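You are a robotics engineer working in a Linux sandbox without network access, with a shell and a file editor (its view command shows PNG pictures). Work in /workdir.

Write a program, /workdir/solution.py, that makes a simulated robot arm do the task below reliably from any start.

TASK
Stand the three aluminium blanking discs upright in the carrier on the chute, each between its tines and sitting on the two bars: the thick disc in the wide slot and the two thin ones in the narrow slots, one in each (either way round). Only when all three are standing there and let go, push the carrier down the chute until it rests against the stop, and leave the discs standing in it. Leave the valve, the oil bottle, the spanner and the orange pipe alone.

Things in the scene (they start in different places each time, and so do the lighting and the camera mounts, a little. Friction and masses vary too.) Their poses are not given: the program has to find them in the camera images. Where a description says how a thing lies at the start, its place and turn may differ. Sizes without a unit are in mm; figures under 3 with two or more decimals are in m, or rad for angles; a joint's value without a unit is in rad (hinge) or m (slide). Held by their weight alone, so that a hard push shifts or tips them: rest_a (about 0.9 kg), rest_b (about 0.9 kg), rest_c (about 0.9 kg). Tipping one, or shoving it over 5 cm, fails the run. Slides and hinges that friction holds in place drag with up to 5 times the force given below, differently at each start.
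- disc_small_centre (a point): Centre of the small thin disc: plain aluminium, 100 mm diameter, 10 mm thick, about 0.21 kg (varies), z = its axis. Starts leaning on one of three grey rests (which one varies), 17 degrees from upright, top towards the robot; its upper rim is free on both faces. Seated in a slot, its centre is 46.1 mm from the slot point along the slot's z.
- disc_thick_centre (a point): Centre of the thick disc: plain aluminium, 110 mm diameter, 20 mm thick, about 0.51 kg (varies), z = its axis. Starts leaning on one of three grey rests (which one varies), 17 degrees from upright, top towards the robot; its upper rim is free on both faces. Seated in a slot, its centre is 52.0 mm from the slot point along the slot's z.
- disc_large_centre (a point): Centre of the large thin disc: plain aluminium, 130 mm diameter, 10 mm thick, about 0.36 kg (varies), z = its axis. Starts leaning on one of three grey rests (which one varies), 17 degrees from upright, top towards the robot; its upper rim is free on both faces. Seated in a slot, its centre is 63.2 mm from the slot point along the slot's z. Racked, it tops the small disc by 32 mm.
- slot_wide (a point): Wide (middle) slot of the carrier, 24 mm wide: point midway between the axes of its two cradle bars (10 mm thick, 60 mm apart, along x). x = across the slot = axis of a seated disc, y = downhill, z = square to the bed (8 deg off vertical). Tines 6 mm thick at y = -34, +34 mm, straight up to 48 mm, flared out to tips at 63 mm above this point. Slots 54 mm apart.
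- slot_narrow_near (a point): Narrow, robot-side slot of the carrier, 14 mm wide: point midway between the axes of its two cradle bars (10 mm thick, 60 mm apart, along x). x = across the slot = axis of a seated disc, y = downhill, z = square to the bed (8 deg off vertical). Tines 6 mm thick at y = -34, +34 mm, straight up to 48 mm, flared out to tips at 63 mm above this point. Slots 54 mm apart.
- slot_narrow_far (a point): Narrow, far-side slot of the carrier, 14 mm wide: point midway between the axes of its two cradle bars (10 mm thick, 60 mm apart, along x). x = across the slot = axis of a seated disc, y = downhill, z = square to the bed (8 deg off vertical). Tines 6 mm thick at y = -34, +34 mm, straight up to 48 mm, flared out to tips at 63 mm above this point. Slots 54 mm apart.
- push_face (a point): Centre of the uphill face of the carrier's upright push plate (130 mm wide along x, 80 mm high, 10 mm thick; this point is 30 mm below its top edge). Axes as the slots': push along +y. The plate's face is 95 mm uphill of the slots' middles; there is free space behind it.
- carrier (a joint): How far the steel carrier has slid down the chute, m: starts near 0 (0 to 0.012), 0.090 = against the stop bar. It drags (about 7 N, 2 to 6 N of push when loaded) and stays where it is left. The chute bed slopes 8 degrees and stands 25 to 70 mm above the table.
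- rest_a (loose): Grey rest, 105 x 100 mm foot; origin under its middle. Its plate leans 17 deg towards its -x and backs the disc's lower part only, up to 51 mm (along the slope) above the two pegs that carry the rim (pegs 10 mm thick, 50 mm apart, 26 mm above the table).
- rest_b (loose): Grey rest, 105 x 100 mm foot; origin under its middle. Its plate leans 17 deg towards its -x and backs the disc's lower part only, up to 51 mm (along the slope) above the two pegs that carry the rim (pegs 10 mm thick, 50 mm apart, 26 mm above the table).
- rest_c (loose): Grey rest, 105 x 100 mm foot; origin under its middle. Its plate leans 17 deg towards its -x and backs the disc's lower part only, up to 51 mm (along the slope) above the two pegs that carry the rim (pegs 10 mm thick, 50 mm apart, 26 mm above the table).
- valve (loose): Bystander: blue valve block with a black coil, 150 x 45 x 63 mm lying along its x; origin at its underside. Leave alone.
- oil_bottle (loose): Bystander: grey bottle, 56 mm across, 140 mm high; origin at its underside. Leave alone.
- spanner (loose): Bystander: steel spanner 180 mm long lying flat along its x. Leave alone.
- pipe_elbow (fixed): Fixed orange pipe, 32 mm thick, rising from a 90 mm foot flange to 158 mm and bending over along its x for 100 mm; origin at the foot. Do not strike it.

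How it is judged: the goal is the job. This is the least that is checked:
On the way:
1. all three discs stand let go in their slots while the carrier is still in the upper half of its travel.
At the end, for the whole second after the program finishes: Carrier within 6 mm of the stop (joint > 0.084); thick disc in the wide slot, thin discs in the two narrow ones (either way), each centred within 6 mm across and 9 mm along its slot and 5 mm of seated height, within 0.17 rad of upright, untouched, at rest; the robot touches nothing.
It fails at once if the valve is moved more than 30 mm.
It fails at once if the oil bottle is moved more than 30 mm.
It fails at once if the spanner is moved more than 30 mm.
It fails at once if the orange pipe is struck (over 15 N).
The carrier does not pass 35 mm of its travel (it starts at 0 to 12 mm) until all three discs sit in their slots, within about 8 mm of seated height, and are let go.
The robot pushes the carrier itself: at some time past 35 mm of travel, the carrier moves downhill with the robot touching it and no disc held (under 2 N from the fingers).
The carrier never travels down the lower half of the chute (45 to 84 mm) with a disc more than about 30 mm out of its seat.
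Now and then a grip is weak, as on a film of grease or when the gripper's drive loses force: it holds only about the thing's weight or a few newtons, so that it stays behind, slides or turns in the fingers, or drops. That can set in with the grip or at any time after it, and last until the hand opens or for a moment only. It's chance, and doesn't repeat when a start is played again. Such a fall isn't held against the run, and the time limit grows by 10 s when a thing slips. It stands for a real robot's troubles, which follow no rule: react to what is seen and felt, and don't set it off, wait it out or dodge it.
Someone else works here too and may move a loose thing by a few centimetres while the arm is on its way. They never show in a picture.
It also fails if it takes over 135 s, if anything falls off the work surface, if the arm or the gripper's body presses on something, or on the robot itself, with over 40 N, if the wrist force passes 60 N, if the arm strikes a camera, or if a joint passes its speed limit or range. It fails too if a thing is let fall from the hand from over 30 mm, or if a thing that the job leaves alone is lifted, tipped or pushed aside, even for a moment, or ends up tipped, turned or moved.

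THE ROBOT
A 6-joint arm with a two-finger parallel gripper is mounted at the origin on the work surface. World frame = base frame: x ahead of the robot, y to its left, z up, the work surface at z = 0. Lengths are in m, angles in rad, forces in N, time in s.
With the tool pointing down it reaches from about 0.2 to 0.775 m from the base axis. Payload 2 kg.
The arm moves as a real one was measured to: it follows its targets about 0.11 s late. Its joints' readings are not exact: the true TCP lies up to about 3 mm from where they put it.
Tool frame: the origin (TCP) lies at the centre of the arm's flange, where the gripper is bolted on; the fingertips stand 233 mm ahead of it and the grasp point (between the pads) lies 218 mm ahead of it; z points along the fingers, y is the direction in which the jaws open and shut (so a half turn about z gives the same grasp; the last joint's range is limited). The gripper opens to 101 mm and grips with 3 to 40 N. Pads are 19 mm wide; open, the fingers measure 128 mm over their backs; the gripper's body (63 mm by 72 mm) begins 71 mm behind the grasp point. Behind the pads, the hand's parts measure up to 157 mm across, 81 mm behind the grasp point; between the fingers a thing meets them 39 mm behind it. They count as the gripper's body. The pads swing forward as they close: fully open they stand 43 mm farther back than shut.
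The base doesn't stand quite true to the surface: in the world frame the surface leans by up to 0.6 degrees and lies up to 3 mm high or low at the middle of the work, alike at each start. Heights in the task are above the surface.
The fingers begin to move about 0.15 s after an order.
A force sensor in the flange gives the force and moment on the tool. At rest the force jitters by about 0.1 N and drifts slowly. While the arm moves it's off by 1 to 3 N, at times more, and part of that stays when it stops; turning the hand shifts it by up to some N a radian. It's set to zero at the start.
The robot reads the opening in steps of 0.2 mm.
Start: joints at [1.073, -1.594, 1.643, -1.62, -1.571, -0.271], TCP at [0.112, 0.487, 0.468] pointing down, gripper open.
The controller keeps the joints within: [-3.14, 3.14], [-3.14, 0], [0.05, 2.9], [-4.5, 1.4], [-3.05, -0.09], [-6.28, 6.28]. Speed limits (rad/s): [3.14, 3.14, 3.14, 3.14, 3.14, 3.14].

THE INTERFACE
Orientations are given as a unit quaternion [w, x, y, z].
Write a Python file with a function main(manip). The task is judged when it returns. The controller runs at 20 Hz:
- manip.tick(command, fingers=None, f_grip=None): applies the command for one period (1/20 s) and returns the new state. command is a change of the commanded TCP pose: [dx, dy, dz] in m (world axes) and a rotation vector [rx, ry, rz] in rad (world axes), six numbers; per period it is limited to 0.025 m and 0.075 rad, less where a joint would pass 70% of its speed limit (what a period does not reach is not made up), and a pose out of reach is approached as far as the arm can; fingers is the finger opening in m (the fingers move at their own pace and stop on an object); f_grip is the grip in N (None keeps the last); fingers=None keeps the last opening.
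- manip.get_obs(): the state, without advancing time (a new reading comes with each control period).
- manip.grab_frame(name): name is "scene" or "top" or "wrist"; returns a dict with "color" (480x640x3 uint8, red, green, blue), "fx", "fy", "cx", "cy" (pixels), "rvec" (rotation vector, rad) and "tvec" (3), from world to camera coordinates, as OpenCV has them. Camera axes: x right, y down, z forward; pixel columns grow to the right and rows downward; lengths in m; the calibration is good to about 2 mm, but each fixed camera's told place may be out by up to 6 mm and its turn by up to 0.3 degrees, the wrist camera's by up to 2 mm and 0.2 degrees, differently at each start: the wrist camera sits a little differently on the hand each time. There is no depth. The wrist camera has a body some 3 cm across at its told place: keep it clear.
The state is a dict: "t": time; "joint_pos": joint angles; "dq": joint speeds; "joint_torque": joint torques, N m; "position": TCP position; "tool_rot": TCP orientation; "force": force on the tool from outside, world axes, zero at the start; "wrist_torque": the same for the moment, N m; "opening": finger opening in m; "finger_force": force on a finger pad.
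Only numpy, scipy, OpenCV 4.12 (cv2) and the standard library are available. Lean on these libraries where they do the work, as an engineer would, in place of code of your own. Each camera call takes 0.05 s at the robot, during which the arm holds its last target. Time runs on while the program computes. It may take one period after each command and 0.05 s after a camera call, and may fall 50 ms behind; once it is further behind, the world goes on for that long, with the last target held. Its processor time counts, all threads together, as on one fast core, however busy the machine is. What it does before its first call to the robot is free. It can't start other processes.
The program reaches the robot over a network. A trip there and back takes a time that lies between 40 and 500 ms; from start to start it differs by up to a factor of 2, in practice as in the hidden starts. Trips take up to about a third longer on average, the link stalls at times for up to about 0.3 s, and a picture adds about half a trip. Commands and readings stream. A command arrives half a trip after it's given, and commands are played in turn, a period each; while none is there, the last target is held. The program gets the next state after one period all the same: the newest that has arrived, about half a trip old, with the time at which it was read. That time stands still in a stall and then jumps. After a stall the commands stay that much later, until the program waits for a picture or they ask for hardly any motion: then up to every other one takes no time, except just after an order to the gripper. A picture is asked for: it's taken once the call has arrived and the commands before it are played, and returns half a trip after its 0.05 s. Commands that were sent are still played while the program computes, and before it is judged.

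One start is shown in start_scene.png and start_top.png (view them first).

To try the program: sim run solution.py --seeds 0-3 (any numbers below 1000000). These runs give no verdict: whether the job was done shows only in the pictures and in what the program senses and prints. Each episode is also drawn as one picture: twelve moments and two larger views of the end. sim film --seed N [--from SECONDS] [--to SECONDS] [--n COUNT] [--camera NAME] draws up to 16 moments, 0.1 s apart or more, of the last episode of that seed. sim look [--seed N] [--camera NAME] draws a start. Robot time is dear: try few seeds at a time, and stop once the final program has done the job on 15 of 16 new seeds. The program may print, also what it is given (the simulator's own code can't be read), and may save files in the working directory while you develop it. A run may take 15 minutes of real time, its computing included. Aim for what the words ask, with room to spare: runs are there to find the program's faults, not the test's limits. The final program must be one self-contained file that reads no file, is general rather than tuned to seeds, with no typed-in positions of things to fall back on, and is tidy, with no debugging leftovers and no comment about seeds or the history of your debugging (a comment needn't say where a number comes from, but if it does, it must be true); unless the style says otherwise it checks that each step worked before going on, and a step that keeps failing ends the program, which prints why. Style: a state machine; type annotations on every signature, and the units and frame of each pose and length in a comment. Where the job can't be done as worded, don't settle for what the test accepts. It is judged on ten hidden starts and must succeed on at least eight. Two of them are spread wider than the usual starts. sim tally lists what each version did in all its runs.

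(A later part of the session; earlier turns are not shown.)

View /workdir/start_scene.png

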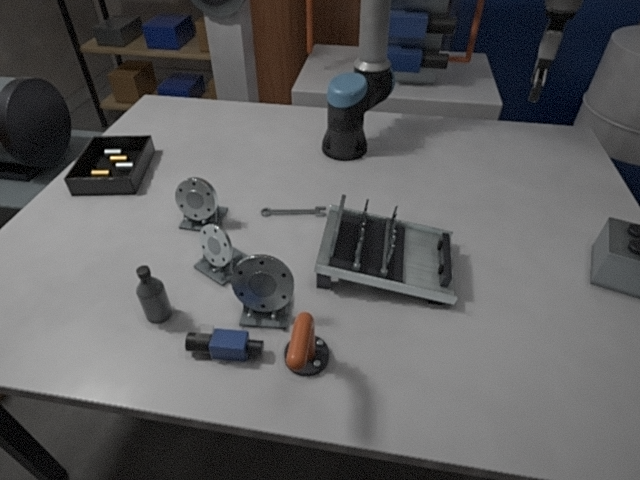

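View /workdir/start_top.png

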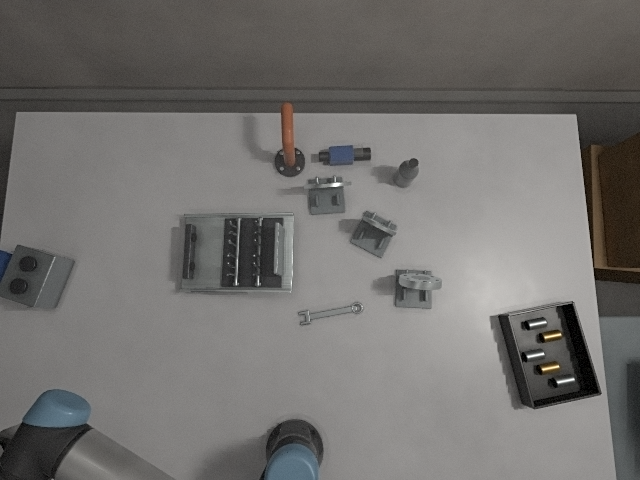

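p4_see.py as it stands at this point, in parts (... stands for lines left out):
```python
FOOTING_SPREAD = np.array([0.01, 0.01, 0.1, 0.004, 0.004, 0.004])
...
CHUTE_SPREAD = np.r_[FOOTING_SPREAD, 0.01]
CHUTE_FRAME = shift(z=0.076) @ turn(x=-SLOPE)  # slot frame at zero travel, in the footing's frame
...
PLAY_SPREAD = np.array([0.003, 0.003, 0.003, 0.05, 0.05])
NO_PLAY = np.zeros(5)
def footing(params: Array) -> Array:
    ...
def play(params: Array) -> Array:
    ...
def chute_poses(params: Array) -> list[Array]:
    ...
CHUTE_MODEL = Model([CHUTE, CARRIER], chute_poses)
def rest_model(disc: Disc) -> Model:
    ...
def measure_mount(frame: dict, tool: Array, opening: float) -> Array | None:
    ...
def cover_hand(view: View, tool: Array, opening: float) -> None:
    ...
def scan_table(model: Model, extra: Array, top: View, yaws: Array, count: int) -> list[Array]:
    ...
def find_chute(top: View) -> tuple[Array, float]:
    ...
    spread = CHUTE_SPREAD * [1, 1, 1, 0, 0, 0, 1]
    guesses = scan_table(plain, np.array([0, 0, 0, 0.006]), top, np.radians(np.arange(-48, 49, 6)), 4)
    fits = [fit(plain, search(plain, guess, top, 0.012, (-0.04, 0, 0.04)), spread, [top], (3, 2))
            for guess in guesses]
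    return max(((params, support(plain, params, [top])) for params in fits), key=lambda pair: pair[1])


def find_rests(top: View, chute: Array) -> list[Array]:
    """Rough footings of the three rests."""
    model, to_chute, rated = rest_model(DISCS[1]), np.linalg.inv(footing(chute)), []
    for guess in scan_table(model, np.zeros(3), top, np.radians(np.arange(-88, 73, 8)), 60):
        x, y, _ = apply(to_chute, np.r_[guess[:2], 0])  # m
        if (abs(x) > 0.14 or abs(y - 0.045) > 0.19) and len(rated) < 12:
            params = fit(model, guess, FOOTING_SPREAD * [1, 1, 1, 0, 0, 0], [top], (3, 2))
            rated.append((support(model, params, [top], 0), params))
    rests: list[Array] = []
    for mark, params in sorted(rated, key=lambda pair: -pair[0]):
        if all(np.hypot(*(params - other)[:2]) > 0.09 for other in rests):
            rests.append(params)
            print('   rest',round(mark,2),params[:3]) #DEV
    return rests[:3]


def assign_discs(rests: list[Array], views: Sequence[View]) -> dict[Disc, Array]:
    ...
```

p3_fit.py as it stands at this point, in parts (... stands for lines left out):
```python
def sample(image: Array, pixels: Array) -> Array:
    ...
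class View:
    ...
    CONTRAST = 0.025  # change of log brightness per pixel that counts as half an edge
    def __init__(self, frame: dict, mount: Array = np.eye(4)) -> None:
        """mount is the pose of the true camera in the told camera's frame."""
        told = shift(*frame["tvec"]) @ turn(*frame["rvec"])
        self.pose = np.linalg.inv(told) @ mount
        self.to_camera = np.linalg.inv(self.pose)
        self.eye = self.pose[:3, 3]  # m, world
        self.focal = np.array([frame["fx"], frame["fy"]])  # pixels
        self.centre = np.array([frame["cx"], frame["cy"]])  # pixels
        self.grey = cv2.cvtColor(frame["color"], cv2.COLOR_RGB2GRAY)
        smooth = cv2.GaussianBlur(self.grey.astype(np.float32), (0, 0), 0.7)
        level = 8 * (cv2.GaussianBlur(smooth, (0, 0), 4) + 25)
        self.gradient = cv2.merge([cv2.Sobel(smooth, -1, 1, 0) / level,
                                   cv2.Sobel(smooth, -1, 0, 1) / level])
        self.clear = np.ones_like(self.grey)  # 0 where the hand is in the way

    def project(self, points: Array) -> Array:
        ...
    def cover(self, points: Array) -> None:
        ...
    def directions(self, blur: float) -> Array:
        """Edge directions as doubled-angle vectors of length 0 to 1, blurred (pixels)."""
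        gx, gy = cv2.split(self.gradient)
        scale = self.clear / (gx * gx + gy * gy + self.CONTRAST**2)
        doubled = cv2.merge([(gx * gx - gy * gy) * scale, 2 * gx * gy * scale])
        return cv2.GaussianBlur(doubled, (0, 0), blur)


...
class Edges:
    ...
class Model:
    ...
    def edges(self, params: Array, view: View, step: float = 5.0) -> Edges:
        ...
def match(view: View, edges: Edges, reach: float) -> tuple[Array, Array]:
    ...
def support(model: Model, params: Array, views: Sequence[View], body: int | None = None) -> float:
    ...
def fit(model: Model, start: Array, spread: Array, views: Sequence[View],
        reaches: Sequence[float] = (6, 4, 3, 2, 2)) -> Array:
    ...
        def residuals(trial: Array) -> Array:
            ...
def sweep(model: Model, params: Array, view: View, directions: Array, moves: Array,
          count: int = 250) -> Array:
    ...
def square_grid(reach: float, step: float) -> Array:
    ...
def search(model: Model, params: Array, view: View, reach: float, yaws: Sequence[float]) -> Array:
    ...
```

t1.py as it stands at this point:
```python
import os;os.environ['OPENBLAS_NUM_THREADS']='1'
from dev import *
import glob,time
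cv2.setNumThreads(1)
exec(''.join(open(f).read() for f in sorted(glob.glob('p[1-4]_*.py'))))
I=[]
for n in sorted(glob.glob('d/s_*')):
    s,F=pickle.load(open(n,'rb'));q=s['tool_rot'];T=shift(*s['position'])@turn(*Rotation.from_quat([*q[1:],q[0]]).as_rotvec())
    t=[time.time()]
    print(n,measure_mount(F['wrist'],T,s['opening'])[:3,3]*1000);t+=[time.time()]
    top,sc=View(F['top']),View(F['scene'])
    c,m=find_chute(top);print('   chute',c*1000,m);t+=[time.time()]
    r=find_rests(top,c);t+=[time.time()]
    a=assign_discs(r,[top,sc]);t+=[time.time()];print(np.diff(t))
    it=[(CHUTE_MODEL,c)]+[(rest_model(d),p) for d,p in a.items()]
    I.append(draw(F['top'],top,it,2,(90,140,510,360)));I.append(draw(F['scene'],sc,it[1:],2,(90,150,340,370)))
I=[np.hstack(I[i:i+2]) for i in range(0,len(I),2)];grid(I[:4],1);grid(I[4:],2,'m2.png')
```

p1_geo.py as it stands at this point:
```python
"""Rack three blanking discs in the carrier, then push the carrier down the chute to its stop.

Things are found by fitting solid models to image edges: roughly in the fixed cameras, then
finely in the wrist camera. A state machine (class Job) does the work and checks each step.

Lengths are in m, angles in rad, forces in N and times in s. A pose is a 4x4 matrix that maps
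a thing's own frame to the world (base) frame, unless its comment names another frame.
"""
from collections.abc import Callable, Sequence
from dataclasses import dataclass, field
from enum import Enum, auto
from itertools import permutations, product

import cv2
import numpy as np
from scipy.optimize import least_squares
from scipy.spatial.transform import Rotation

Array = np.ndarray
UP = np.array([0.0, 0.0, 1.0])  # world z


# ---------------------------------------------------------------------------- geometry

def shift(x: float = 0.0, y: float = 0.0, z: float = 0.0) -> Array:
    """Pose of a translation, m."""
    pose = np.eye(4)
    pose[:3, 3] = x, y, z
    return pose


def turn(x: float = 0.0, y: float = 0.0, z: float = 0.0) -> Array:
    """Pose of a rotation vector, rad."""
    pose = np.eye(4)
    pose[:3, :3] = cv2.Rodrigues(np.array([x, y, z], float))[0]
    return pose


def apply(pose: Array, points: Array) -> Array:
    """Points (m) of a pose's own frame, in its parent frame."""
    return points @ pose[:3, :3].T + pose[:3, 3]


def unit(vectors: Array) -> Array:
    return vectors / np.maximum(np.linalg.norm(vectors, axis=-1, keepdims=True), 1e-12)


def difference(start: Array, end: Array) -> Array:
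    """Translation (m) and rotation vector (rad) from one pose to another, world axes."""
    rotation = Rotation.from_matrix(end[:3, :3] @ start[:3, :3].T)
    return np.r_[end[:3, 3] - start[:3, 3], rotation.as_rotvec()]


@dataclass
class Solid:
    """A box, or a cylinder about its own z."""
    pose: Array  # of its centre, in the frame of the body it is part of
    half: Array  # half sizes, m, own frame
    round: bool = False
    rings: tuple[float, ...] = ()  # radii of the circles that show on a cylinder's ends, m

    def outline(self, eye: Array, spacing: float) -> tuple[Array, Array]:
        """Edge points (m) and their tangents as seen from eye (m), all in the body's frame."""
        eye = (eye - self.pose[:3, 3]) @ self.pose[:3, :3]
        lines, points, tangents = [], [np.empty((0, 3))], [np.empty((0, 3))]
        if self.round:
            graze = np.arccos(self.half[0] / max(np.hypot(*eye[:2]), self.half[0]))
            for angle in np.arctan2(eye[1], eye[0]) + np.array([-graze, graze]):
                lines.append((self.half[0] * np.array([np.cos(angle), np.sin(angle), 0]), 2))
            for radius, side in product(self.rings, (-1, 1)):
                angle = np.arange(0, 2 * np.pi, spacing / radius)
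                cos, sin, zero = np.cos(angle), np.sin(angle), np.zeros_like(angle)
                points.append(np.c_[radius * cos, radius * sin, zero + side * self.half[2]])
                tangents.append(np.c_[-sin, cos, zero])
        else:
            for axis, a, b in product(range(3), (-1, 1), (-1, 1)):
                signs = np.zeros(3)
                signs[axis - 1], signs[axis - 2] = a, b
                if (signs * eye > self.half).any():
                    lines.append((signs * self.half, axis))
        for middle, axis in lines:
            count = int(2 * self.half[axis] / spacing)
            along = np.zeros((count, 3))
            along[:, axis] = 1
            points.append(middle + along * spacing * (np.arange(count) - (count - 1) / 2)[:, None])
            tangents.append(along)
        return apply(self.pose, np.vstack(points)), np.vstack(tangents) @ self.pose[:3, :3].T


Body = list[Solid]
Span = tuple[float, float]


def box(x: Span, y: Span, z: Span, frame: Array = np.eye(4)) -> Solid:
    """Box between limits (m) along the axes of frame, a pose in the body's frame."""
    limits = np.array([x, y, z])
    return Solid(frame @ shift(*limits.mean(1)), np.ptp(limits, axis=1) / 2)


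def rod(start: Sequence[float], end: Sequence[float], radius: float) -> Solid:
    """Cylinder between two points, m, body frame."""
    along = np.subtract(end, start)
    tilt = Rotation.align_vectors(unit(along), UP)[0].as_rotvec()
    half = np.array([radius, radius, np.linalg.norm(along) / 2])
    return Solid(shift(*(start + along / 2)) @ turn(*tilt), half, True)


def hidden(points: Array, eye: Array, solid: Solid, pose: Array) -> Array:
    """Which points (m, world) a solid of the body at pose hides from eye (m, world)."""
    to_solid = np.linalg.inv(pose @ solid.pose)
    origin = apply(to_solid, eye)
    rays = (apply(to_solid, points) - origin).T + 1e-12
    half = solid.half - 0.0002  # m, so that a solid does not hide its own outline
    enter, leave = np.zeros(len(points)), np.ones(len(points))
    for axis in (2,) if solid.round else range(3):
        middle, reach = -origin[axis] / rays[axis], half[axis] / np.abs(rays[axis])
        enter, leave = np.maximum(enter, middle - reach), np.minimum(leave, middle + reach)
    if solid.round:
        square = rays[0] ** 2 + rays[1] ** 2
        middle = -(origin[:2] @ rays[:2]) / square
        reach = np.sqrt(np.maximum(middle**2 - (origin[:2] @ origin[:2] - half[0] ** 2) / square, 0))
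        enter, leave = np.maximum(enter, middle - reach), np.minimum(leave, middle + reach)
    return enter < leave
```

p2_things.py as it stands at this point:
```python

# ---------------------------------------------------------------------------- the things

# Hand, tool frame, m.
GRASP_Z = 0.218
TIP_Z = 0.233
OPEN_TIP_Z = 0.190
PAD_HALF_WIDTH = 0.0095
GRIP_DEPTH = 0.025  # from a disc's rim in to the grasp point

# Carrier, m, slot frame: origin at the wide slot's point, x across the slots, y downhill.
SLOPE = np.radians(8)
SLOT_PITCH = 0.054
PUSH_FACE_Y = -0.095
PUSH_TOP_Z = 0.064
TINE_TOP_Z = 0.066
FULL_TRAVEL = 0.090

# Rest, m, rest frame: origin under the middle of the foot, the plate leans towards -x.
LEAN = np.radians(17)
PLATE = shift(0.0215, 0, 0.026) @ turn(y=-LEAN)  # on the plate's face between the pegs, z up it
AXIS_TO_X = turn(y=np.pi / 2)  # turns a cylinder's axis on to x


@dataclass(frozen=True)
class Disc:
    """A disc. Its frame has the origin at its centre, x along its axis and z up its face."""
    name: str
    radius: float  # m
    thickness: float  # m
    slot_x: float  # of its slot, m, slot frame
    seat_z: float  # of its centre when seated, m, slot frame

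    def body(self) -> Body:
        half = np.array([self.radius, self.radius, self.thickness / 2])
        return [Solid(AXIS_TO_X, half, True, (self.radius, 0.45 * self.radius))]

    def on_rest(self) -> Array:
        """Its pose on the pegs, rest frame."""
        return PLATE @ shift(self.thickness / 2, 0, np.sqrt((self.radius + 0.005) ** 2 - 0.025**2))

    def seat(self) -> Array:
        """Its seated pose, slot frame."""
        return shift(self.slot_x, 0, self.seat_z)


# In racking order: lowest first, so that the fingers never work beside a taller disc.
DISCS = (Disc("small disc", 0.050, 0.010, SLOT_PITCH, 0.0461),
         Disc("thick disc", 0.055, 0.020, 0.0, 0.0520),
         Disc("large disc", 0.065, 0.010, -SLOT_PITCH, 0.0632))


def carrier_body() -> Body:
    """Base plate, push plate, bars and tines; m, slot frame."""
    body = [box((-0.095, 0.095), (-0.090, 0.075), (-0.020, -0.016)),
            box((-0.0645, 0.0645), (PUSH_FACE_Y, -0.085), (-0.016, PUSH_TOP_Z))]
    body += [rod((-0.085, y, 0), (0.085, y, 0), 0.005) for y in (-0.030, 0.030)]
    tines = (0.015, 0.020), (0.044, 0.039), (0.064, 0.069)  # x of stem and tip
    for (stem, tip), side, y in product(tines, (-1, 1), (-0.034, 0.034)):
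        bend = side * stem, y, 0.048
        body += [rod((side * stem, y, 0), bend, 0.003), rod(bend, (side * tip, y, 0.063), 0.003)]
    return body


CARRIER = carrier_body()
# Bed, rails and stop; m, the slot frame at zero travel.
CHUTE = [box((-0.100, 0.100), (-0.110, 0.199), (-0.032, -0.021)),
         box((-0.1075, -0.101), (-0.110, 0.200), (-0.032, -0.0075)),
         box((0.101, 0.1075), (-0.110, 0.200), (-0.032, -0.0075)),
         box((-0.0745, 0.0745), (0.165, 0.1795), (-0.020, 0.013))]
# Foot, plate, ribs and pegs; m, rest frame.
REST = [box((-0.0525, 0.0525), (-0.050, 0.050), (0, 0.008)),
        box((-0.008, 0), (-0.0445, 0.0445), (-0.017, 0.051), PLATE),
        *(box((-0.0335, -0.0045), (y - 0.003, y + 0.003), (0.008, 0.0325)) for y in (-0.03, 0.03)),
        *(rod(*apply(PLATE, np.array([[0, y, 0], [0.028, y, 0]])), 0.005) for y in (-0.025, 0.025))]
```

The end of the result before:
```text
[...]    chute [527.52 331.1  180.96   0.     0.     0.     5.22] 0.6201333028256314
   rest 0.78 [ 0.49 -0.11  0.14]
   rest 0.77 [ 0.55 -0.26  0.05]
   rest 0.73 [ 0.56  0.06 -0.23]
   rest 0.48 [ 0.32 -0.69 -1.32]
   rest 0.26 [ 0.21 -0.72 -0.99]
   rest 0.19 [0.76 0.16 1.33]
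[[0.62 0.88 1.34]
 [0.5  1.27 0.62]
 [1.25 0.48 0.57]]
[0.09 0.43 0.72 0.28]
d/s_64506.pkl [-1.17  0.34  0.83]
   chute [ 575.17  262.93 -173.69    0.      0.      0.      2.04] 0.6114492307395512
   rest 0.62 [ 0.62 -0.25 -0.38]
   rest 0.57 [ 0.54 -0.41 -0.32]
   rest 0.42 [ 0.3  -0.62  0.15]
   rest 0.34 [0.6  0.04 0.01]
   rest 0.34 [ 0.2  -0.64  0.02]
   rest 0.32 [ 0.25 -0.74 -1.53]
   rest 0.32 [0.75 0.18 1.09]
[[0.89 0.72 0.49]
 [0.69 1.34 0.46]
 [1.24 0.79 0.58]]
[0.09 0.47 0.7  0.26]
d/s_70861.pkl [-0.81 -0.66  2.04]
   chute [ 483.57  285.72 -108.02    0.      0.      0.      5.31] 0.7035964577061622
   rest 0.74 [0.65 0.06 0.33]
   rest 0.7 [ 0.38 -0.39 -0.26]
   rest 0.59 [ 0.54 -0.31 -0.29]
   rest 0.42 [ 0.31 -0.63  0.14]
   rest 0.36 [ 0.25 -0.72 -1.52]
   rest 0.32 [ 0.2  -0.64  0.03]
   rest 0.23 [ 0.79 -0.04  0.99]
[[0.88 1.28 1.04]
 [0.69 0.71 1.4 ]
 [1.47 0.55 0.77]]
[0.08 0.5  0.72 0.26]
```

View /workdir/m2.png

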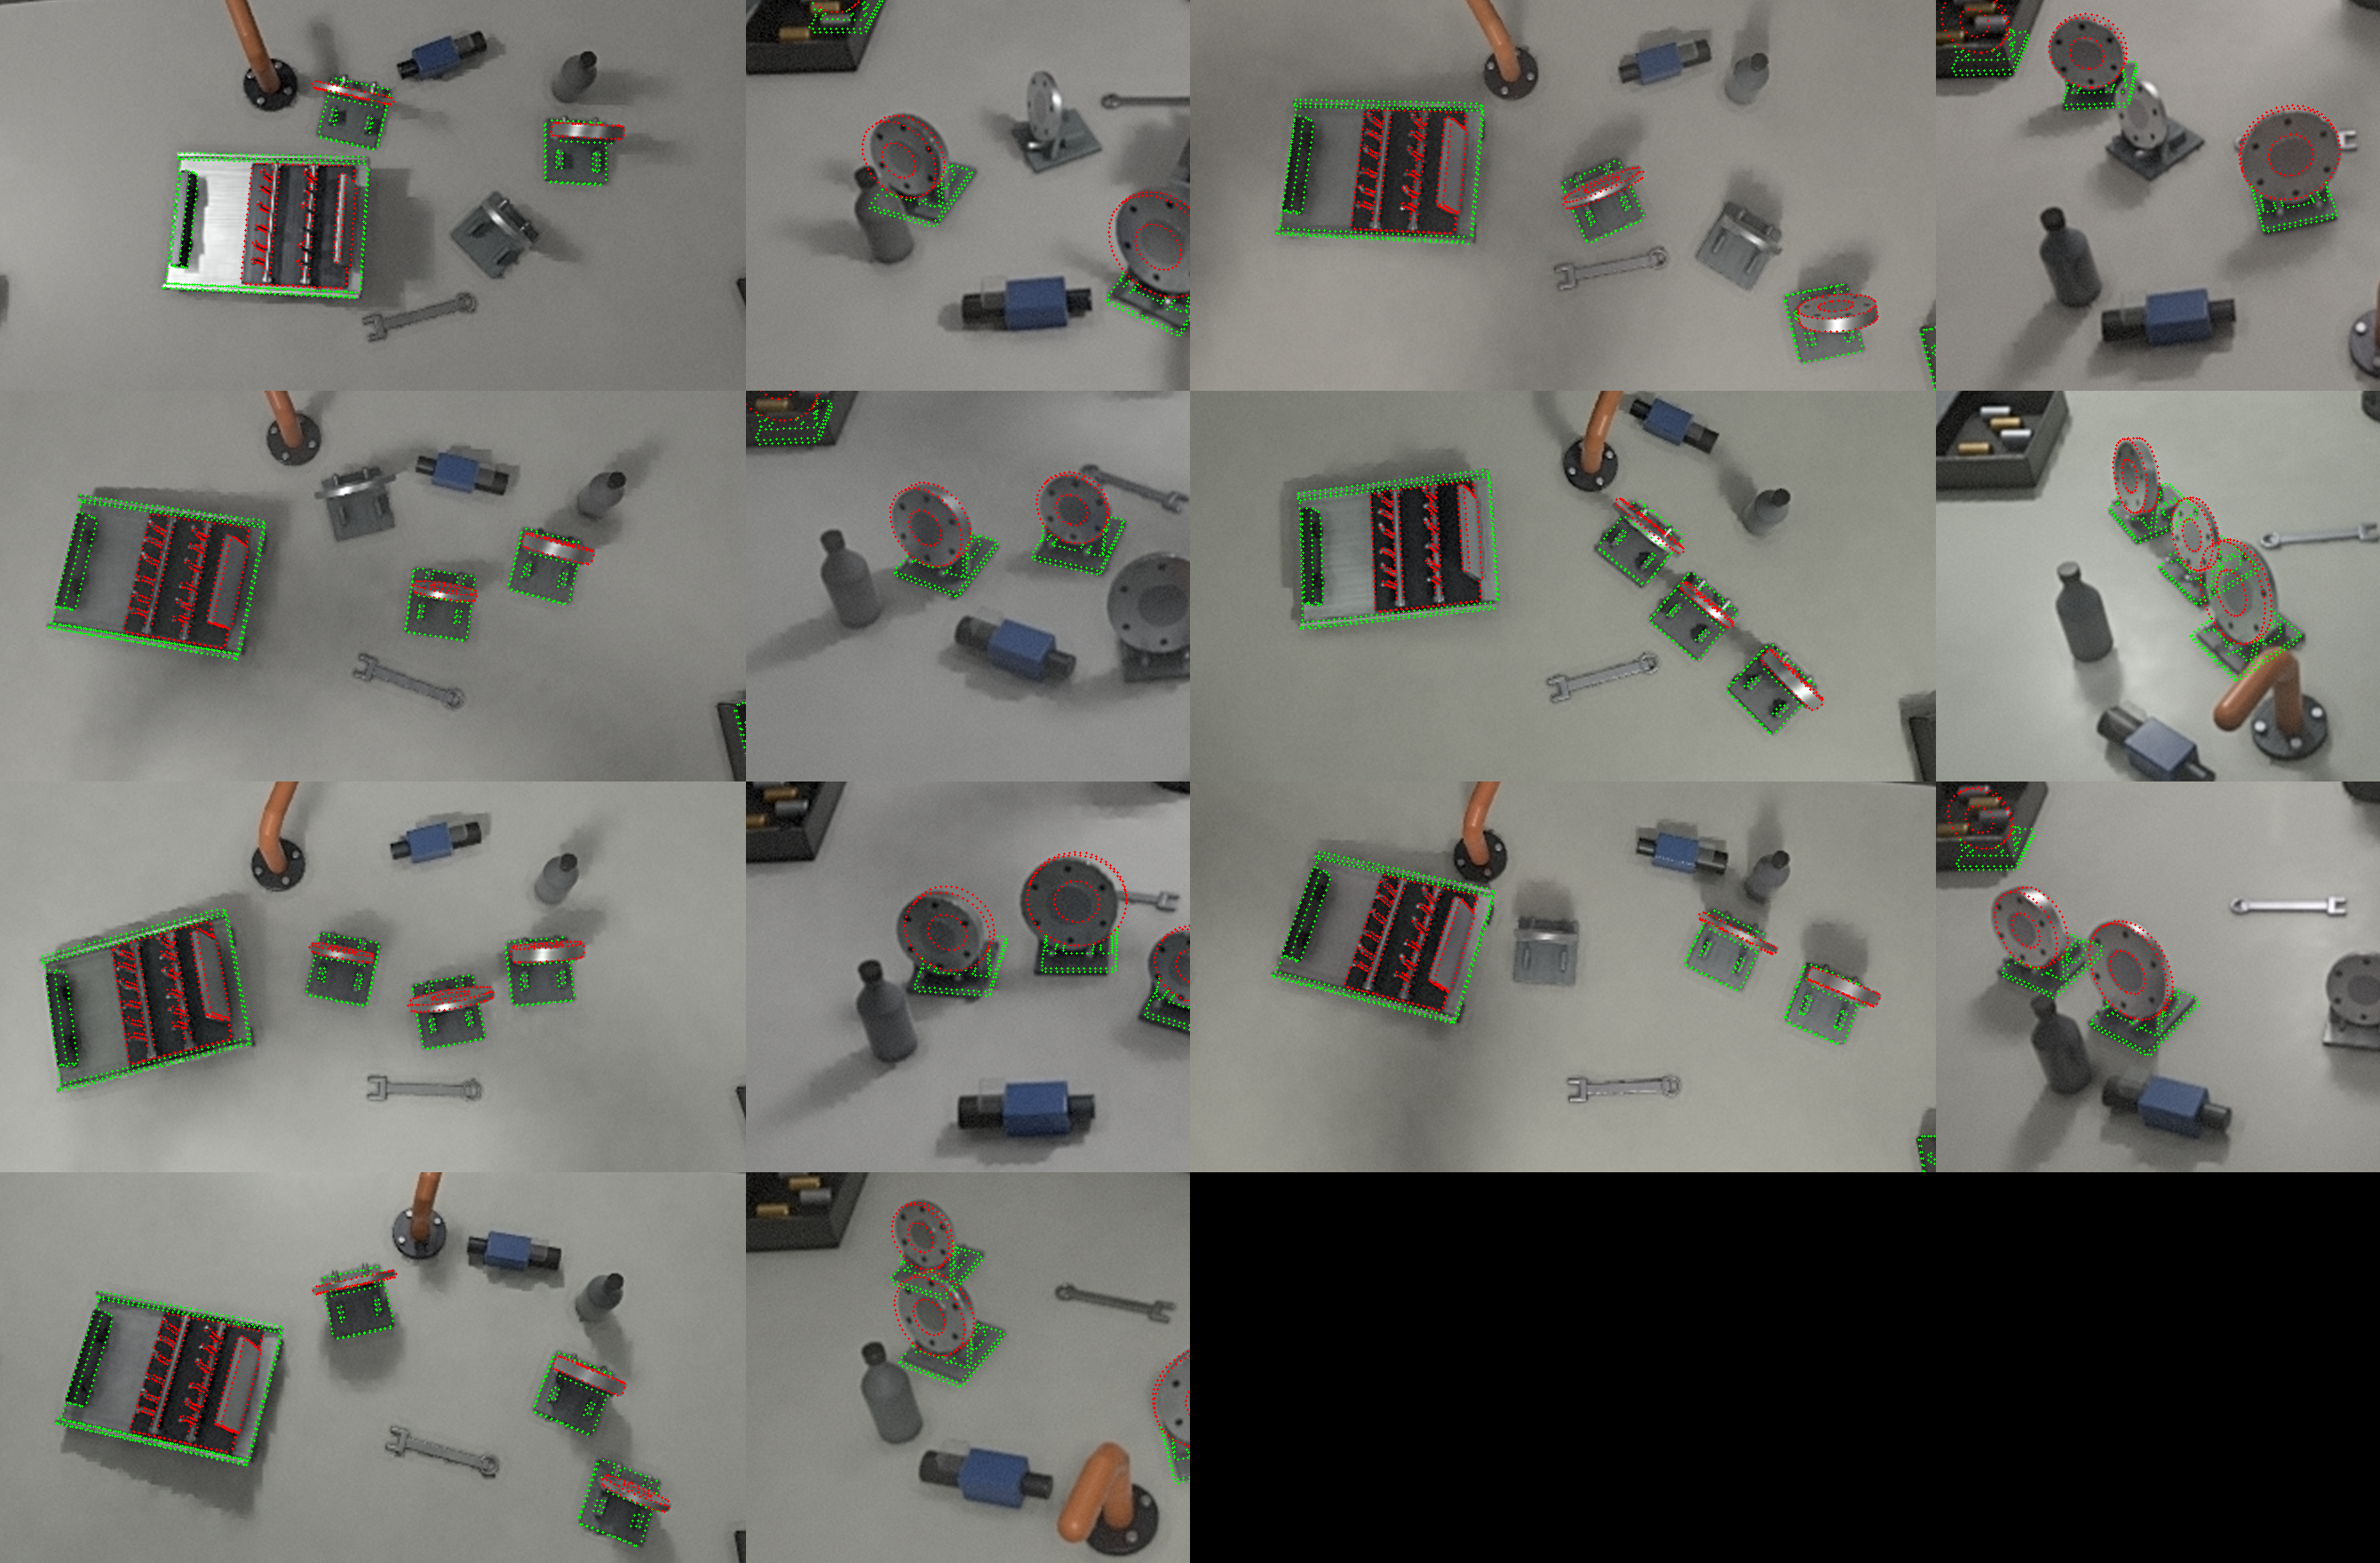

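```bash
cd /workdir; python3 - <<'E'
s=open('p4_see.py').read()
s=s[:s.index("def find_rests")]+'''def find_rests(discs: Sequence[Disc], top: View, scene: View, chute: Array) -> dict[Disc, Array]:
    """Rough footing of the rest that each disc leans on; empty if they are not all found."""
    to_chute = np.linalg.inv(footing(chute) @ shift(y=0.045))
    guesses = scan_table(rest_model(DISCS[0]), np.zeros(3), top, np.radians(np.arange(-96, 73, 8)), 80)
    guesses = [guess for guess in guesses
               if (np.abs(apply(to_chute, np.r_[guess[:2], 0])[:2]) > (0.14, 0.19)).any()]
    options = []
    for disc in discs:
        model, rated = rest_model(disc), []
        rough = [search(model, guess, top, 0.015, (-0.08, 0, 0.08)) for guess in guesses[:18]]
        for guess in sorted(rough, key=lambda p: -support(model, p, [top]))[:5]:
            above = fit(model, guess, FOOTING_SPREAD * [1, 1, 1, 0, 0, 0], [top], (2, 2))
            aside = fit(model, search(model, above, scene, 0.024, (0,)), FOOTING_SPREAD, [scene], (2, 2))
            marks = [support(model, above, [top], 0), support(model, above, [top], 1),
                     support(model, aside, [scene])]
            rated.append((np.mean(marks), above))
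        print('  ',disc.name,[(round(float(m),2),p[:3].round(2).tolist()) for m,p in sorted(rated,key=lambda a:-a[0])]) #DEV
        options.append([pair for pair in rated if pair[0] > 0.3])
    choices = [choice for choice in product(*options)
               if all(np.hypot(*(a[1] - b[1])[:2]) > 0.09 for a, b in combinations(choice, 2))]
    best = max(choices, key=lambda choice: sum(mark for mark, _ in choice), default=())
    return {disc: params for disc, (_, params) in zip(discs, best)}

'''
open('p4_see.py','w').write(s)
s=open('p3_fit.py').read()
s=s.replace('''        gx, gy = cv2.split(self.gradient)
        scale = self.clear / (gx * gx + gy * gy + self.CONTRAST**2)
        doubled = cv2.merge([(gx * gx - gy * gy) * scale, 2 * gx * gy * scale])
        return cv2.GaussianBlur(doubled, (0, 0), blur)
''','''        blur = round(blur, 1)
        if blur not in self.blurred:
            gx, gy = cv2.split(self.gradient)
            scale = self.clear / (gx * gx + gy * gy + self.CONTRAST**2)
            doubled = cv2.merge([(gx * gx - gy * gy) * scale, 2 * gx * gy * scale])
            self.blurred[blur] = cv2.GaussianBlur(doubled, (0, 0), blur)
        return self.blurred[blur]
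''').replace("is in the way\n","is in the way\n        self.blurred: dict[float, Array] = {}\n")
open('p3_fit.py','w').write(s)
s=open('t1.py').read()
s=s.replace("    r=find_rests(top,c);t+=[time.time()]\n","").replace("assign_discs(r,[top,sc])","find_rests(DISCS,top,sc,c)")
open('t1.py','w').write(s)
E
sed -i 's/import permutations, product/import combinations, product/' p1_geo.py; sed -i 's/OPEN_TIP_Z = 0.190/OPEN_TIP_Z = 0.189/' p2_things.py; python3 t1.py
```

```text
d/s_1404.pkl [-1.85 -0.12  1.45]
   chute [619.37 195.9  111.97   0.     0.     0.     1.14] 0.6961948479428668
   small disc [(0.63, [0.57, -0.0, 0.16]), (0.49, [0.5, -0.47, -0.12]), (0.48, [0.6, -0.29, -0.48]), (0.36, [0.32, -0.65, 0.2]), (0.34, [0.5, -0.48, -1.69])]
   thick disc [(0.63, [0.6, -0.29, -0.48]), (0.48, [0.5, -0.47, -0.12]), (0.39, [0.33, -0.7, -1.35]), (0.39, [0.5, -0.49, -0.09]), (0.38, [0.33, -0.7, -1.37])]
   large disc [(0.63, [0.5, -0.47, -0.13]), (0.52, [0.5, -0.49, -0.08]), (0.46, [0.57, -0.01, 0.15]), (0.44, [0.6, -0.29, -0.48]), (0.39, [0.33, -0.71, -1.39])]
[0.09 0.43 1.23]
d/s_18069.pkl [-1.76 -1.18  1.28]
   chute [ 577.25  150.48 -197.74    0.      0.      0.      6.4 ] 0.6854627032244612
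   small disc [(0.61, [0.45, -0.24, -0.48]), (0.52, [0.48, -0.46, -0.91]), (0.52, [0.49, -0.46, -0.9]), (0.45, [0.59, -0.15, -0.85]), (0.4, [0.31, -0.65, 0.2])]
   thick disc [(0.62, [0.57, -0.13, -0.83]), (0.49, [0.49, -0.45, -0.9]), (0.46, [0.45, -0.24, -0.48]), (0.45, [0.48, -0.46, -0.91]), (0.36, [0.31, -0.65, 0.19])]
   large disc [(0.56, [0.49, -0.45, -0.91]), (0.48, [0.48, -0.46, -0.92]), (0.44, [0.45, -0.24, -0.48]), (0.36, [0.26, -0.72, -1.49]), (0.34, [0.32, -0.65, 0.2])]
[0.08 0.44 1.22]
d/s_18722.pkl [-1.14 -0.1   1.77]
   chute [525.06 274.82  37.8    0.     0.     0.     7.41] 0.7283784581395488
   small disc [(0.64, [0.53, -0.48, -0.44]), (0.52, [0.53, -0.46, -0.41]), (0.51, [0.61, -0.31, -0.52]), (0.51, [0.61, -0.13, 0.14]), (0.4, [0.31, -0.66, 0.21])]
   thick disc [(0.67, [0.61, -0.31, -0.53]), (0.53, [0.53, -0.48, -0.45]), (0.5, [0.6, -0.13, 0.16]), (0.44, [0.52, -0.5, -0.48]), (0.39, [0.31, -0.66, 0.2])]
   large disc [(0.63, [0.61, -0.13, 0.14]), (0.51, [0.53, -0.48, -0.44]), (0.48, [0.61, -0.31, -0.51]), (0.41, [0.51, -0.5, -0.54]), (0.4, [0.31, -0.66, 0.19])]
[0.08 0.44 1.25]
d/s_21869.pkl [-1.49  1.53  0.68]
   chute [537.22 289.99 -94.84   0.     0.     0.    -0.14] 0.6799669841536375
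   small disc [(0.65, [0.46, -0.15, -0.4]), (0.52, [0.47, -0.13, -0.4]), (0.47, [0.55, -0.44, 0.27]), (0.42, [0.55, -0.45, 0.24]), (0.36, [0.54, -0.44, -1.33])]
   thick disc [(0.64, [0.53, 0.04, -0.21]), (0.53, [0.46, -0.15, -0.41]), (0.42, [0.54, -0.44, 0.22]), (0.4, [0.31, -0.65, 0.2]), (0.35, [0.54, -0.44, -1.32])]
   large disc [(0.66, [0.55, -0.44, 0.24]), (0.55, [0.55, -0.45, 0.27]), (0.49, [0.46, -0.15, -0.41]), (0.42, [0.31, -0.65, 0.21]), (0.39, [0.3, -0.62, 0.15])]
[0.08 0.44 1.2 ]
d/s_30613.pkl [-1.19 -1.29  0.53]
   chute [ 516.23  128.26 -166.17    0.      0.      0.      0.44] 0.6753493222479415
   small disc [(0.6, [0.7, 0.02, -0.35]), (0.58, [0.47, -0.19, -0.92]), (0.47, [0.62, -0.35, -0.16]), (0.39, [0.59, -0.34, -0.18]), (0.35, [0.32, -0.65, 0.19])]
   thick disc [(0.67, [0.59, -0.34, -0.16]), (0.56, [0.7, 0.02, -0.34]), (0.48, [0.6, -0.34, -0.12]), (0.41, [0.48, -0.2, -0.92]), (0.36, [0.32, -0.65, 0.19])]
   large disc [(0.64, [0.7, 0.02, -0.35]), (0.49, [0.47, -0.19, -0.94]), (0.39, [0.62, -0.35, -0.16]), (0.37, [0.29, -0.66, 0.19]), (0.36, [0.59, -0.34, -0.19])]
[0.08 0.43 1.21]
d/s_41850.pkl [-1.61 -0.32  2.59]
   chute [580.61 237.93 -48.52   0.     0.     0.     4.38] 0.5817115427815209
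   small disc [(0.59, [0.48, -0.29, -0.56]), (0.44, [0.54, -0.07, 0.45]), (0.4, [0.36, -0.42, 0.18]), (0.36, [0.31, -0.66, 0.21]), (0.35, [0.3, -0.63, 0.15])]
   thick disc [(0.62, [0.36, -0.42, 0.21]), (0.46, [0.49, -0.29, -0.55]), (0.46, [0.54, -0.07, 0.42]), (0.39, [0.54, -0.05, 0.36]), (0.32, [0.25, -0.73, -1.5])]
   large disc [(0.63, [0.55, -0.07, 0.42]), (0.48, [0.54, -0.05, 0.42]), (0.47, [0.48, -0.29, -0.55]), (0.35, [0.36, -0.42, 0.17]), (0.33, [0.27, -0.74, -1.32])]
[0.08 0.4  1.19]
d/s_50157.pkl [ 0.2  -0.6   0.17]
   chute [ 521.14  289.64 -144.94    0.      0.      0.      0.46] 0.6228256641489772
   small disc [(0.65, [0.5, -0.12, -0.11]), (0.59, [0.66, 0.02, 0.28]), (0.5, [0.65, 0.04, 0.26]), (0.5, [0.66, 0.0, 0.27]), (0.42, [0.57, -0.29, -0.19])]
   thick disc [(0.65, [0.57, -0.29, -0.21]), (0.52, [0.5, -0.12, -0.12]), (0.44, [0.67, 0.02, 0.28]), (0.39, [0.32, -0.7, -1.37]), (0.36, [0.25, -0.72, -1.52])]
   large disc [(0.68, [0.66, 0.02, 0.27]), (0.58, [0.67, -0.0, 0.28]), (0.54, [0.66, 0.04, 0.25]), (0.47, [0.5, -0.12, -0.12]), (0.4, [0.57, -0.29, -0.19])]
[0.08 0.42 1.21]
d/s_54760.pkl [-0.26 -0.61  1.5 ]
   chute [595.47 207.83 113.64   0.     0.     0.     4.53] 0.5923448913271465
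   small disc [(0.58, [0.62, -0.13, -0.66]), (0.57, [0.5, -0.23, -0.7]), (0.57, [0.5, -0.23, -0.69]), (0.48, [0.63, -0.12, -0.67]), (0.44, [0.4, -0.35, -0.76])]
   thick disc [(0.62, [0.39, -0.35, -0.79]), (0.46, [0.63, -0.14, -0.64]), (0.4, [0.64, -0.12, -0.68]), (0.34, [0.25, -0.72, -1.6]), (0.33, [0.31, -0.71, -1.26])]
   large disc [(0.65, [0.62, -0.13, -0.65]), (0.55, [0.63, -0.12, -0.67]), (0.47, [0.51, -0.23, -0.71]), (0.47, [0.51, -0.23, -0.7]), (0.37, [0.52, -0.21, -0.63])]
[0.08 0.38 1.13]
d/s_5591.pkl [ 0.31 -0.63  1.32]
   chute [527.52 331.1  180.96   0.     0.     0.     5.22] 0.6201333028256314
   small disc [(0.68, [0.57, 0.06, -0.24]), (0.54, [0.55, -0.26, 0.06]), (0.52, [0.49, -0.11, 0.13]), (0.37, [0.31, -0.64, 0.2]), (0.34, [0.32, -0.71, -1.4])]
   thick disc [(0.66, [0.55, -0.26, 0.03]), (0.51, [0.49, -0.11, 0.13]), (0.5, [0.56, 0.06, -0.27]), (0.39, [0.32, -0.69, -1.36]), (0.38, [0.32, -0.69, -1.36])]
   large disc [(0.69, [0.49, -0.11, 0.13]), (0.51, [0.57, 0.06, -0.24]), (0.46, [0.55, -0.26, 0.05]), (0.37, [0.32, -0.7, -1.34]), (0.36, [0.31, -0.64, 0.27])]
[0.09 0.42 1.27]
d/s_64506.pkl [-1.11  0.76  0.16]
   chute [ 575.17  262.93 -173.69    0.      0.      0.      2.04] 0.6114492307395512
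   small disc [(0.66, [0.59, 0.04, 0.01]), (0.53, [0.62, -0.25, -0.35]), (0.48, [0.61, -0.26, -0.34]), (0.43, [0.54, -0.41, -0.35]), (0.3, [0.27, -0.72, -1.4])]
   thick disc [(0.58, [0.54, -0.41, -0.32]), (0.47, [0.62, -0.25, -0.39]), (0.45, [0.6, 0.04, -0.0]), (0.42, [0.61, -0.26, -0.37]), (0.31, [0.31, -0.7, -1.21])]
   large disc [(0.58, [0.62, -0.25, -0.34]), (0.5, [0.61, -0.26, -0.34]), (0.49, [0.59, 0.04, 0.02]), (0.39, [0.54, -0.41, -0.35]), (0.32, [0.75, 0.18, 1.26])]
[0.09 0.44 1.27]
d/s_70861.pkl [-0.48 -0.15  1.83]
   chute [ 483.57  285.72 -108.02    0.      0.      0.      5.31] 0.7035964577061622
   small disc [(0.59, [0.38, -0.39, -0.24]), (0.56, [0.65, 0.06, 0.35]), (0.53, [0.65, 0.07, 0.35]), (0.46, [0.56, -0.31, -0.29]), (0.39, [0.66, 0.06, 0.3])]
   thick disc [(0.63, [0.54, -0.31, -0.29]), (0.54, [0.65, 0.06, 0.35]), (0.46, [0.38, -0.39, -0.25]), (0.46, [0.65, 0.07, 0.34]), (0.42, [0.66, 0.06, 0.36])]
   large disc [(0.69, [0.65, 0.06, 0.35]), (0.56, [0.64, 0.07, 0.35]), (0.52, [0.66, 0.06, 0.35]), (0.43, [0.38, -0.39, -0.28]), (0.39, [0.56, -0.31, -0.31])]
[0.09 0.41 1.26]
```

```bash
cd /workdir; sed -i '/print(.*disc.name.*#DEV/d' p4_see.py; cat >> p4_see.py <<'E'

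def locate(model: Model, guess: Array, spread: Array, view: View, reach: float,
           yaws: Sequence[float]) -> Array:
    """A model's parameters from one wrist view, within reach (m) and turns (rad) of a guess."""
    rough = search(model, guess, view, reach, yaws)
    return fit(model, search(model, rough, view, 0.008, (-0.03, 0, 0.03)), spread, [view], (4, 3, 2))

E
cat > p5_arm.py <<'E'

# ---------------------------------------------------------------------------- the arm

PERIOD = 0.05  # s
FAST = 0.35  # m/s
TURN_RATE = 1.0  # rad/s
TRAVEL_Z = 0.20  # m, world: whatever hangs lowest from the arm passes over the scene this high
GRIP = 30.0  # N
# The tool's axes in the frame of a disc or slot: fingers down, jaws along x, camera towards +y.
HAND = np.array([[0.0, 1, 0, 0], [1, 0, 0, 0], [0, 0, -1, 0], [0, 0, 0, 1]])


class Arm:
    """Smooth moves, the gripper and the cameras."""

    def __init__(self, manip: Any) -> None:
        self.manip = manip
        self.state = manip.get_obs()
        self.target = self.pose()  # commanded TCP pose
        self.fingers = float(self.state["opening"])  # commanded opening, m
        self.mount = np.eye(4)  # true wrist camera, in the told one's frame

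    def pose(self) -> Array:
        """TCP pose as last read."""
        w, *xyz = self.state["tool_rot"]
        return shift(*self.state["position"]) @ turn(*Rotation.from_quat([*xyz, w]).as_rotvec())

    def step(self, pose: Array) -> None:
        """Command a nearby TCP pose for one period."""
        self.state = self.manip.tick(difference(self.target, pose), self.fingers, GRIP)
        self.target = pose

    def hold(self, seconds: float) -> Array:
        """Stand still; returns the mean force (N, world axes) meanwhile."""
        forces = []
        for _ in range(round(seconds / PERIOD)):
            self.step(self.target)
            forces.append(self.state["force"])
        return np.mean(forces, axis=0)

    def move(self, *poses: Array, speed: float = FAST, ramp: float = 0.4,
             until: Callable[[], bool] | None = None) -> bool:
        """Pass through TCP poses at speed (m/s), easing over ramp (s); False if cut short."""
        start = self.target
        knots = np.array([difference(start, pose) for pose in (start, *poses)])
        legs = np.linalg.norm(np.diff(knots, axis=0).reshape(-1, 2, 3), axis=2)
        times = np.r_[0, np.cumsum((legs / (speed, TURN_RATE)).max(1) + 1e-6)]
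        window = np.hanning(round(ramp / PERIOD) + 3)[1:-1]
        clock = np.arange(-ramp + PERIOD, times[-1] + ramp + PERIOD, PERIOD)
        path = [np.convolve(np.interp(clock, times, knot), window / window.sum(), "valid")
                for knot in knots.T]
        for point in np.transpose(path):
            if until is not None and until():
                return False
            pose = turn(*point[3:]) @ start
            pose[:3, 3] = start[:3, 3] + point[:3]
            self.step(pose)
        return True

    def settle(self) -> None:
        """Wait until the readings show the arm at its target."""
        for _ in range(40):
            if np.linalg.norm(self.state["position"] - self.target[:3, 3]) < 0.0003:
                return
            self.step(self.target)

    def set_fingers(self, opening: float) -> None:
        """Order an opening (m) and wait until the fingers are there or squeeze something."""
        self.fingers = opening
        for _ in range(50):
            self.step(self.target)
            gap = self.state["opening"] - opening
            if abs(gap) < 0.001 or (gap > 0 and self.state["finger_force"] > 0.8 * GRIP):
                return

    def look(self) -> View:
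        """A wrist picture, taken once the arm has caught up with its target."""
        self.hold(0.15)
        view = View(self.manip.grab_frame("wrist"), self.mount)
        self.step(self.target)
        cover_hand(view, self.target, self.state["opening"])
        return view

E
cat > p6_job.py <<'E'

def main(manip):
    cv2.setNumThreads(1)
    arm=Arm(manip)
    arm.mount=measure_mount(manip.grab_frame('wrist'),arm.pose(),arm.state['opening'])
    top,scene=View(manip.grab_frame('top')),View(manip.grab_frame('scene'))
    arm.hold(.05);say('pics')
    chute,_=find_chute(top); rests=find_rests(DISCS,top,scene,chute)
    arm.fingers=.04; arm.hold(.05);say('found')
    def level(): 
        return shift(*chute_poses(chute)[1][:3,3])@turn(z=chute[2])
    p=level()@shift(.02,0,.39)@HAND
    arm.move(p);v1=arm.look();chute=locate(CHUTE_MODEL,chute,CHUTE_SPREAD,v1,.025,(-.04,0,.04));say(chute*1000)
    arm.move(level()@shift(.02,0,0)@turn(x=-.35)@shift(z=.37)@HAND);v2=arm.look()
    say(fit(CHUTE_MODEL,chute,CHUTE_SPREAD,[v2],(4,3,2))*1000)
    chute=fit(CHUTE_MODEL,chute,CHUTE_SPREAD,[v1,v2],(4,3,2));say(chute*1000,support(CHUTE_MODEL,chute,[v1,v2]))
    for d in DISCS:
        m=rest_model(d);r=rests[d];arm.fingers=d.thickness+.028
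        arm.move(shift(z=max(0,.44-arm.target[2,3]))@arm.target,footing(r)@shift(.02,0,.44)@HAND);v1=arm.look()
        r=locate(m,r,FOOTING_SPREAD,v1,.06,np.arange(-.3,.31,.06));say(d.name,r*1000,support(m,r,[v1],0),support(m,r,[v1],1))
        hold=shift(z=d.radius-GRIP_DEPTH+GRASP_Z)@HAND
        arm.move(footing(r)@d.on_rest()@shift(z=.055)@hold);v2=arm.look()
        r2=locate(m,r,FOOTING_SPREAD,v2,.06,np.arange(-.3,.31,.06));say(r2*1000,support(m,r2,[v2],0),support(m,r2,[v2],1))
        r=fit(m,r2,FOOTING_SPREAD,[v1,v2],(3,2));say(r*1000)
        if np.hypot(*(r-r2)[:2])>.002: r=r2
        P=footing(r)@d.on_rest()
        arm.move(P@shift(z=.05)@hold,P@hold,speed=.08);arm.settle();say('down')
        arm.set_fingers(0);arm.hold(.3);say('closed',arm.state['opening'],arm.state['finger_force'])
        S=chute_poses(chute)[1]@d.seat()
        up=shift(*P[:2,3],TRAVEL_Z+d.radius)@turn(z=r[2])
        ho=turn(x=SLOPE)@hold
        arm.move(P@shift(.003,0,.02)@hold,speed=.1)
        arm.move(P@shift(.005,0,.07)@hold,up@hold,S@shift(z=.125+d.radius-d.seat_z)@ho,S@shift(z=.075+d.radius-d.seat_z)@ho,speed=.3,ramp=.5)
        v=arm.look();manip.grab_frame('scene');say('hover',fit(CHUTE_MODEL,chute,CHUTE_SPREAD,[v],(3,2))*1000)
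        f0=arm.hold(.2)
        arm.move(S@shift(z=.006)@ho,speed=.04,until=lambda:np.linalg.norm(arm.state['force']-f0)>10);arm.settle()
        f0=arm.hold(.2);say('near')
        arm.move(S@shift(z=-.004)@ho,speed=.004,ramp=0,until=lambda:(arm.state['force']-f0)[2]>5);arm.hold(.7)
        say('seated',(np.linalg.inv(S)@arm.target@np.linalg.inv(ho))[:3,3]*1000,arm.state['force']-f0)
        arm.set_fingers(d.thickness+.014)
        arm.move(shift(z=.07)@arm.target,speed=.15);arm.look()
    arm.fingers=0
    C=chute_poses(chute)[1]
    def tip(y,z): return C@shift(0,PUSH_FACE_Y+y,z)@turn(x=SLOPE)@shift(0,-PAD_HALF_WIDTH,TIP_Z)@HAND
    arm.move(shift(z=.02)@arm.target,tip(-.02,.15),tip(-.012,.08),tip(-.012,.042),speed=.2);arm.look();f0=arm.hold(.2);say('push')
    go=FULL_TRAVEL-chute[6]
    arm.move(tip(go-.012,.042),speed=.025,until=lambda:np.linalg.norm(arm.state['force']-f0)>40);say('slow',go)
    f0=arm.state['force']
    arm.move(tip(go+.006,.042),speed=.002,ramp=0,until=lambda:np.linalg.norm(arm.state['force']-f0)>10);say('end',(np.linalg.inv(tip(go,.042))@arm.target)[:3,3]*1000)
    arm.move(tip(go-.012,.042),tip(go-.012,.16),speed=.1);v=arm.look();chute[6]=.09;say(fit(CHUTE_MODEL,chute,CHUTE_SPREAD,[v],(5,3,2))*1000)
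    arm.move(level()@shift(.02,0,.39)@HAND);v=arm.look();say(fit(CHUTE_MODEL,chute,CHUTE_SPREAD,[v],(5,3,2))*1000)
E
sed -i 's/^from itertools.*/&\nfrom typing import Any/' p1_geo.py
cat > rec.txt <<'E'

import pickle, traceback
np.set_printoptions(precision=2,suppress=True,linewidth=170)
_LOG={'ticks':[],'frames':[],'say':[]}
class _Rec:
    def __init__(s,m): s.m=m; s.s=m.get_obs(); s.p=s.s['position'].copy()
    def get_obs(s): return s.m.get_obs()
    def tick(s,c,f=None,g=None):
        s.s=s.m.tick(c,f,g); s.p=s.p+c[:3]; _LOG['ticks'].append((s.p,f,s.s)); return s.s
    def grab_frame(s,n):
        f=s.m.grab_frame(n); _LOG['frames'].append((n,f,len(_LOG['ticks']))); return f
def say(*a):
    t=_LOG['ticks'][-1][2]['t'] if _LOG['ticks'] else 0
    _LOG['say'].append((len(_LOG['ticks']),len(_LOG['frames'])-1,[x.copy() if isinstance(x,np.ndarray) else x for x in a])); print('%.1f f%d'%(t,len(_LOG['frames'])-1),*[round(float(x),4) if isinstance(x,float) else x for x in a])
_main=main
def main(manip):
    try: _main(_Rec(manip))
    except Exception: print(traceback.format_exc())
    finally:
        k=[f for n,f,_ in _LOG['frames'] if n=='top'][0]
        n='d/r_%d.pkl'%int(abs(k['tvec'][0])*1e6); print(n); pickle.dump(_LOG,open(n,'wb'))
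E
cat > build.sh <<'E'
cat p[1-9]_*.py rec.txt > devrun.py; cat p[1-9]_*.py | grep -v '#DEV' > solution.py
E
sh build.sh; time sim run devrun.py --seeds 0
```

```text
seed 0: ran (91.87 s, 2.57 s of it while the program computed)
  peaks (forces smoothed over 0.04 s; joint_speed as a share of its limit): {'wrist_N': 27.63, 'joint_speed': 0.5}
  printed:
    2.0 f2 pics
    3.8 f2 found
    6.8 f3 [ 568.49  146.22 -187.66    0.58   -2.64    0.82    7.17]
    8.6 f4 [ 567.91  146.43 -190.69    1.03   -2.37    5.07    6.65]
    8.6 f4 [ 568.19  146.49 -189.08    1.05   -3.83    3.37    6.66] 0.5773
    11.6 f5 small disc [ 443.02 -238.07 -468.68   -0.61   -0.46   -1.16] 0.5266 0.6674
    13.4 f6 [ 443.5  -238.58 -465.81   -1.95   -1.31   -0.87] 0.4673 0.6524
    13.4 f6 [ 443.21 -238.18 -467.38   -0.7    -2.7    -1.73]
    15.2 f6 down
    16.3 f6 closed 0.0093 26.1919
    20.7 f8 hover [ 568.51  146.   -189.72    0.54   -2.45    3.73    6.79]
    24.7 f8 near
    27.4 f8 seated [ 0.   0.  -2.2] [-5.32  1.16 23.29]
    32.3 f10 thick disc [ 563.65 -131.23 -837.     -0.26   -0.83   -1.94] 0.6402 0.6567
    34.0 f11 [ 563.87 -131.43 -824.56   -0.84   -1.22    0.6 ] 0.5209 0.4824
    34.0 f11 [ 563.71 -131.3  -831.49   -0.51   -2.37    0.57]
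    35.8 f11 down
    37.0 f11 closed 0.0194 27.7623
    41.0 f13 hover [ 568.54  146.41 -187.82    0.79   -4.35    2.15    6.82]
    44.8 f13 near
    46.7 f13 seated [0.  0.  1.2] [-7.11  0.36 27.28]
    52.4 f15 large disc [ 483.36 -455.06 -923.1     1.57   -2.43   -2.58] 0.6009 0.5154
    54.1 f16 [ 483.06 -455.04 -921.74   -0.57   -4.3    -2.71] 0.499 0.4773
    54.1 f16 [ 483.09 -455.44 -924.36   -0.84   -5.56   -3.4 ]
    55.9 f16 down
    57.0 f16 closed 0.0093 27.8761
    62.1 f18 hover [ 567.66  146.89 -187.35    1.04   -4.16    5.81    6.88]
    66.0 f18 near
    69.1 f18 seated [-0. -0. -4.] [-2.55  5.03 22.23]
    74.4 f20 push
    78.2 f20 slow 0.0833
    85.9 f20 end [3.37 0.   0.47]
    88.5 f21 [ 568.03  146.62 -189.25    0.71   -1.66    2.99   89.04]
    90.2 f22 [ 569.1   146.02 -187.39    1.24   -5.2     3.3    89.36]
    d/r_18069.pkl
seed 0 drawn, picture: /workdir/pics/film_13_0.png
1 run

real	1m14.099s
user	0m0.023s
sys	0m0.003s
```

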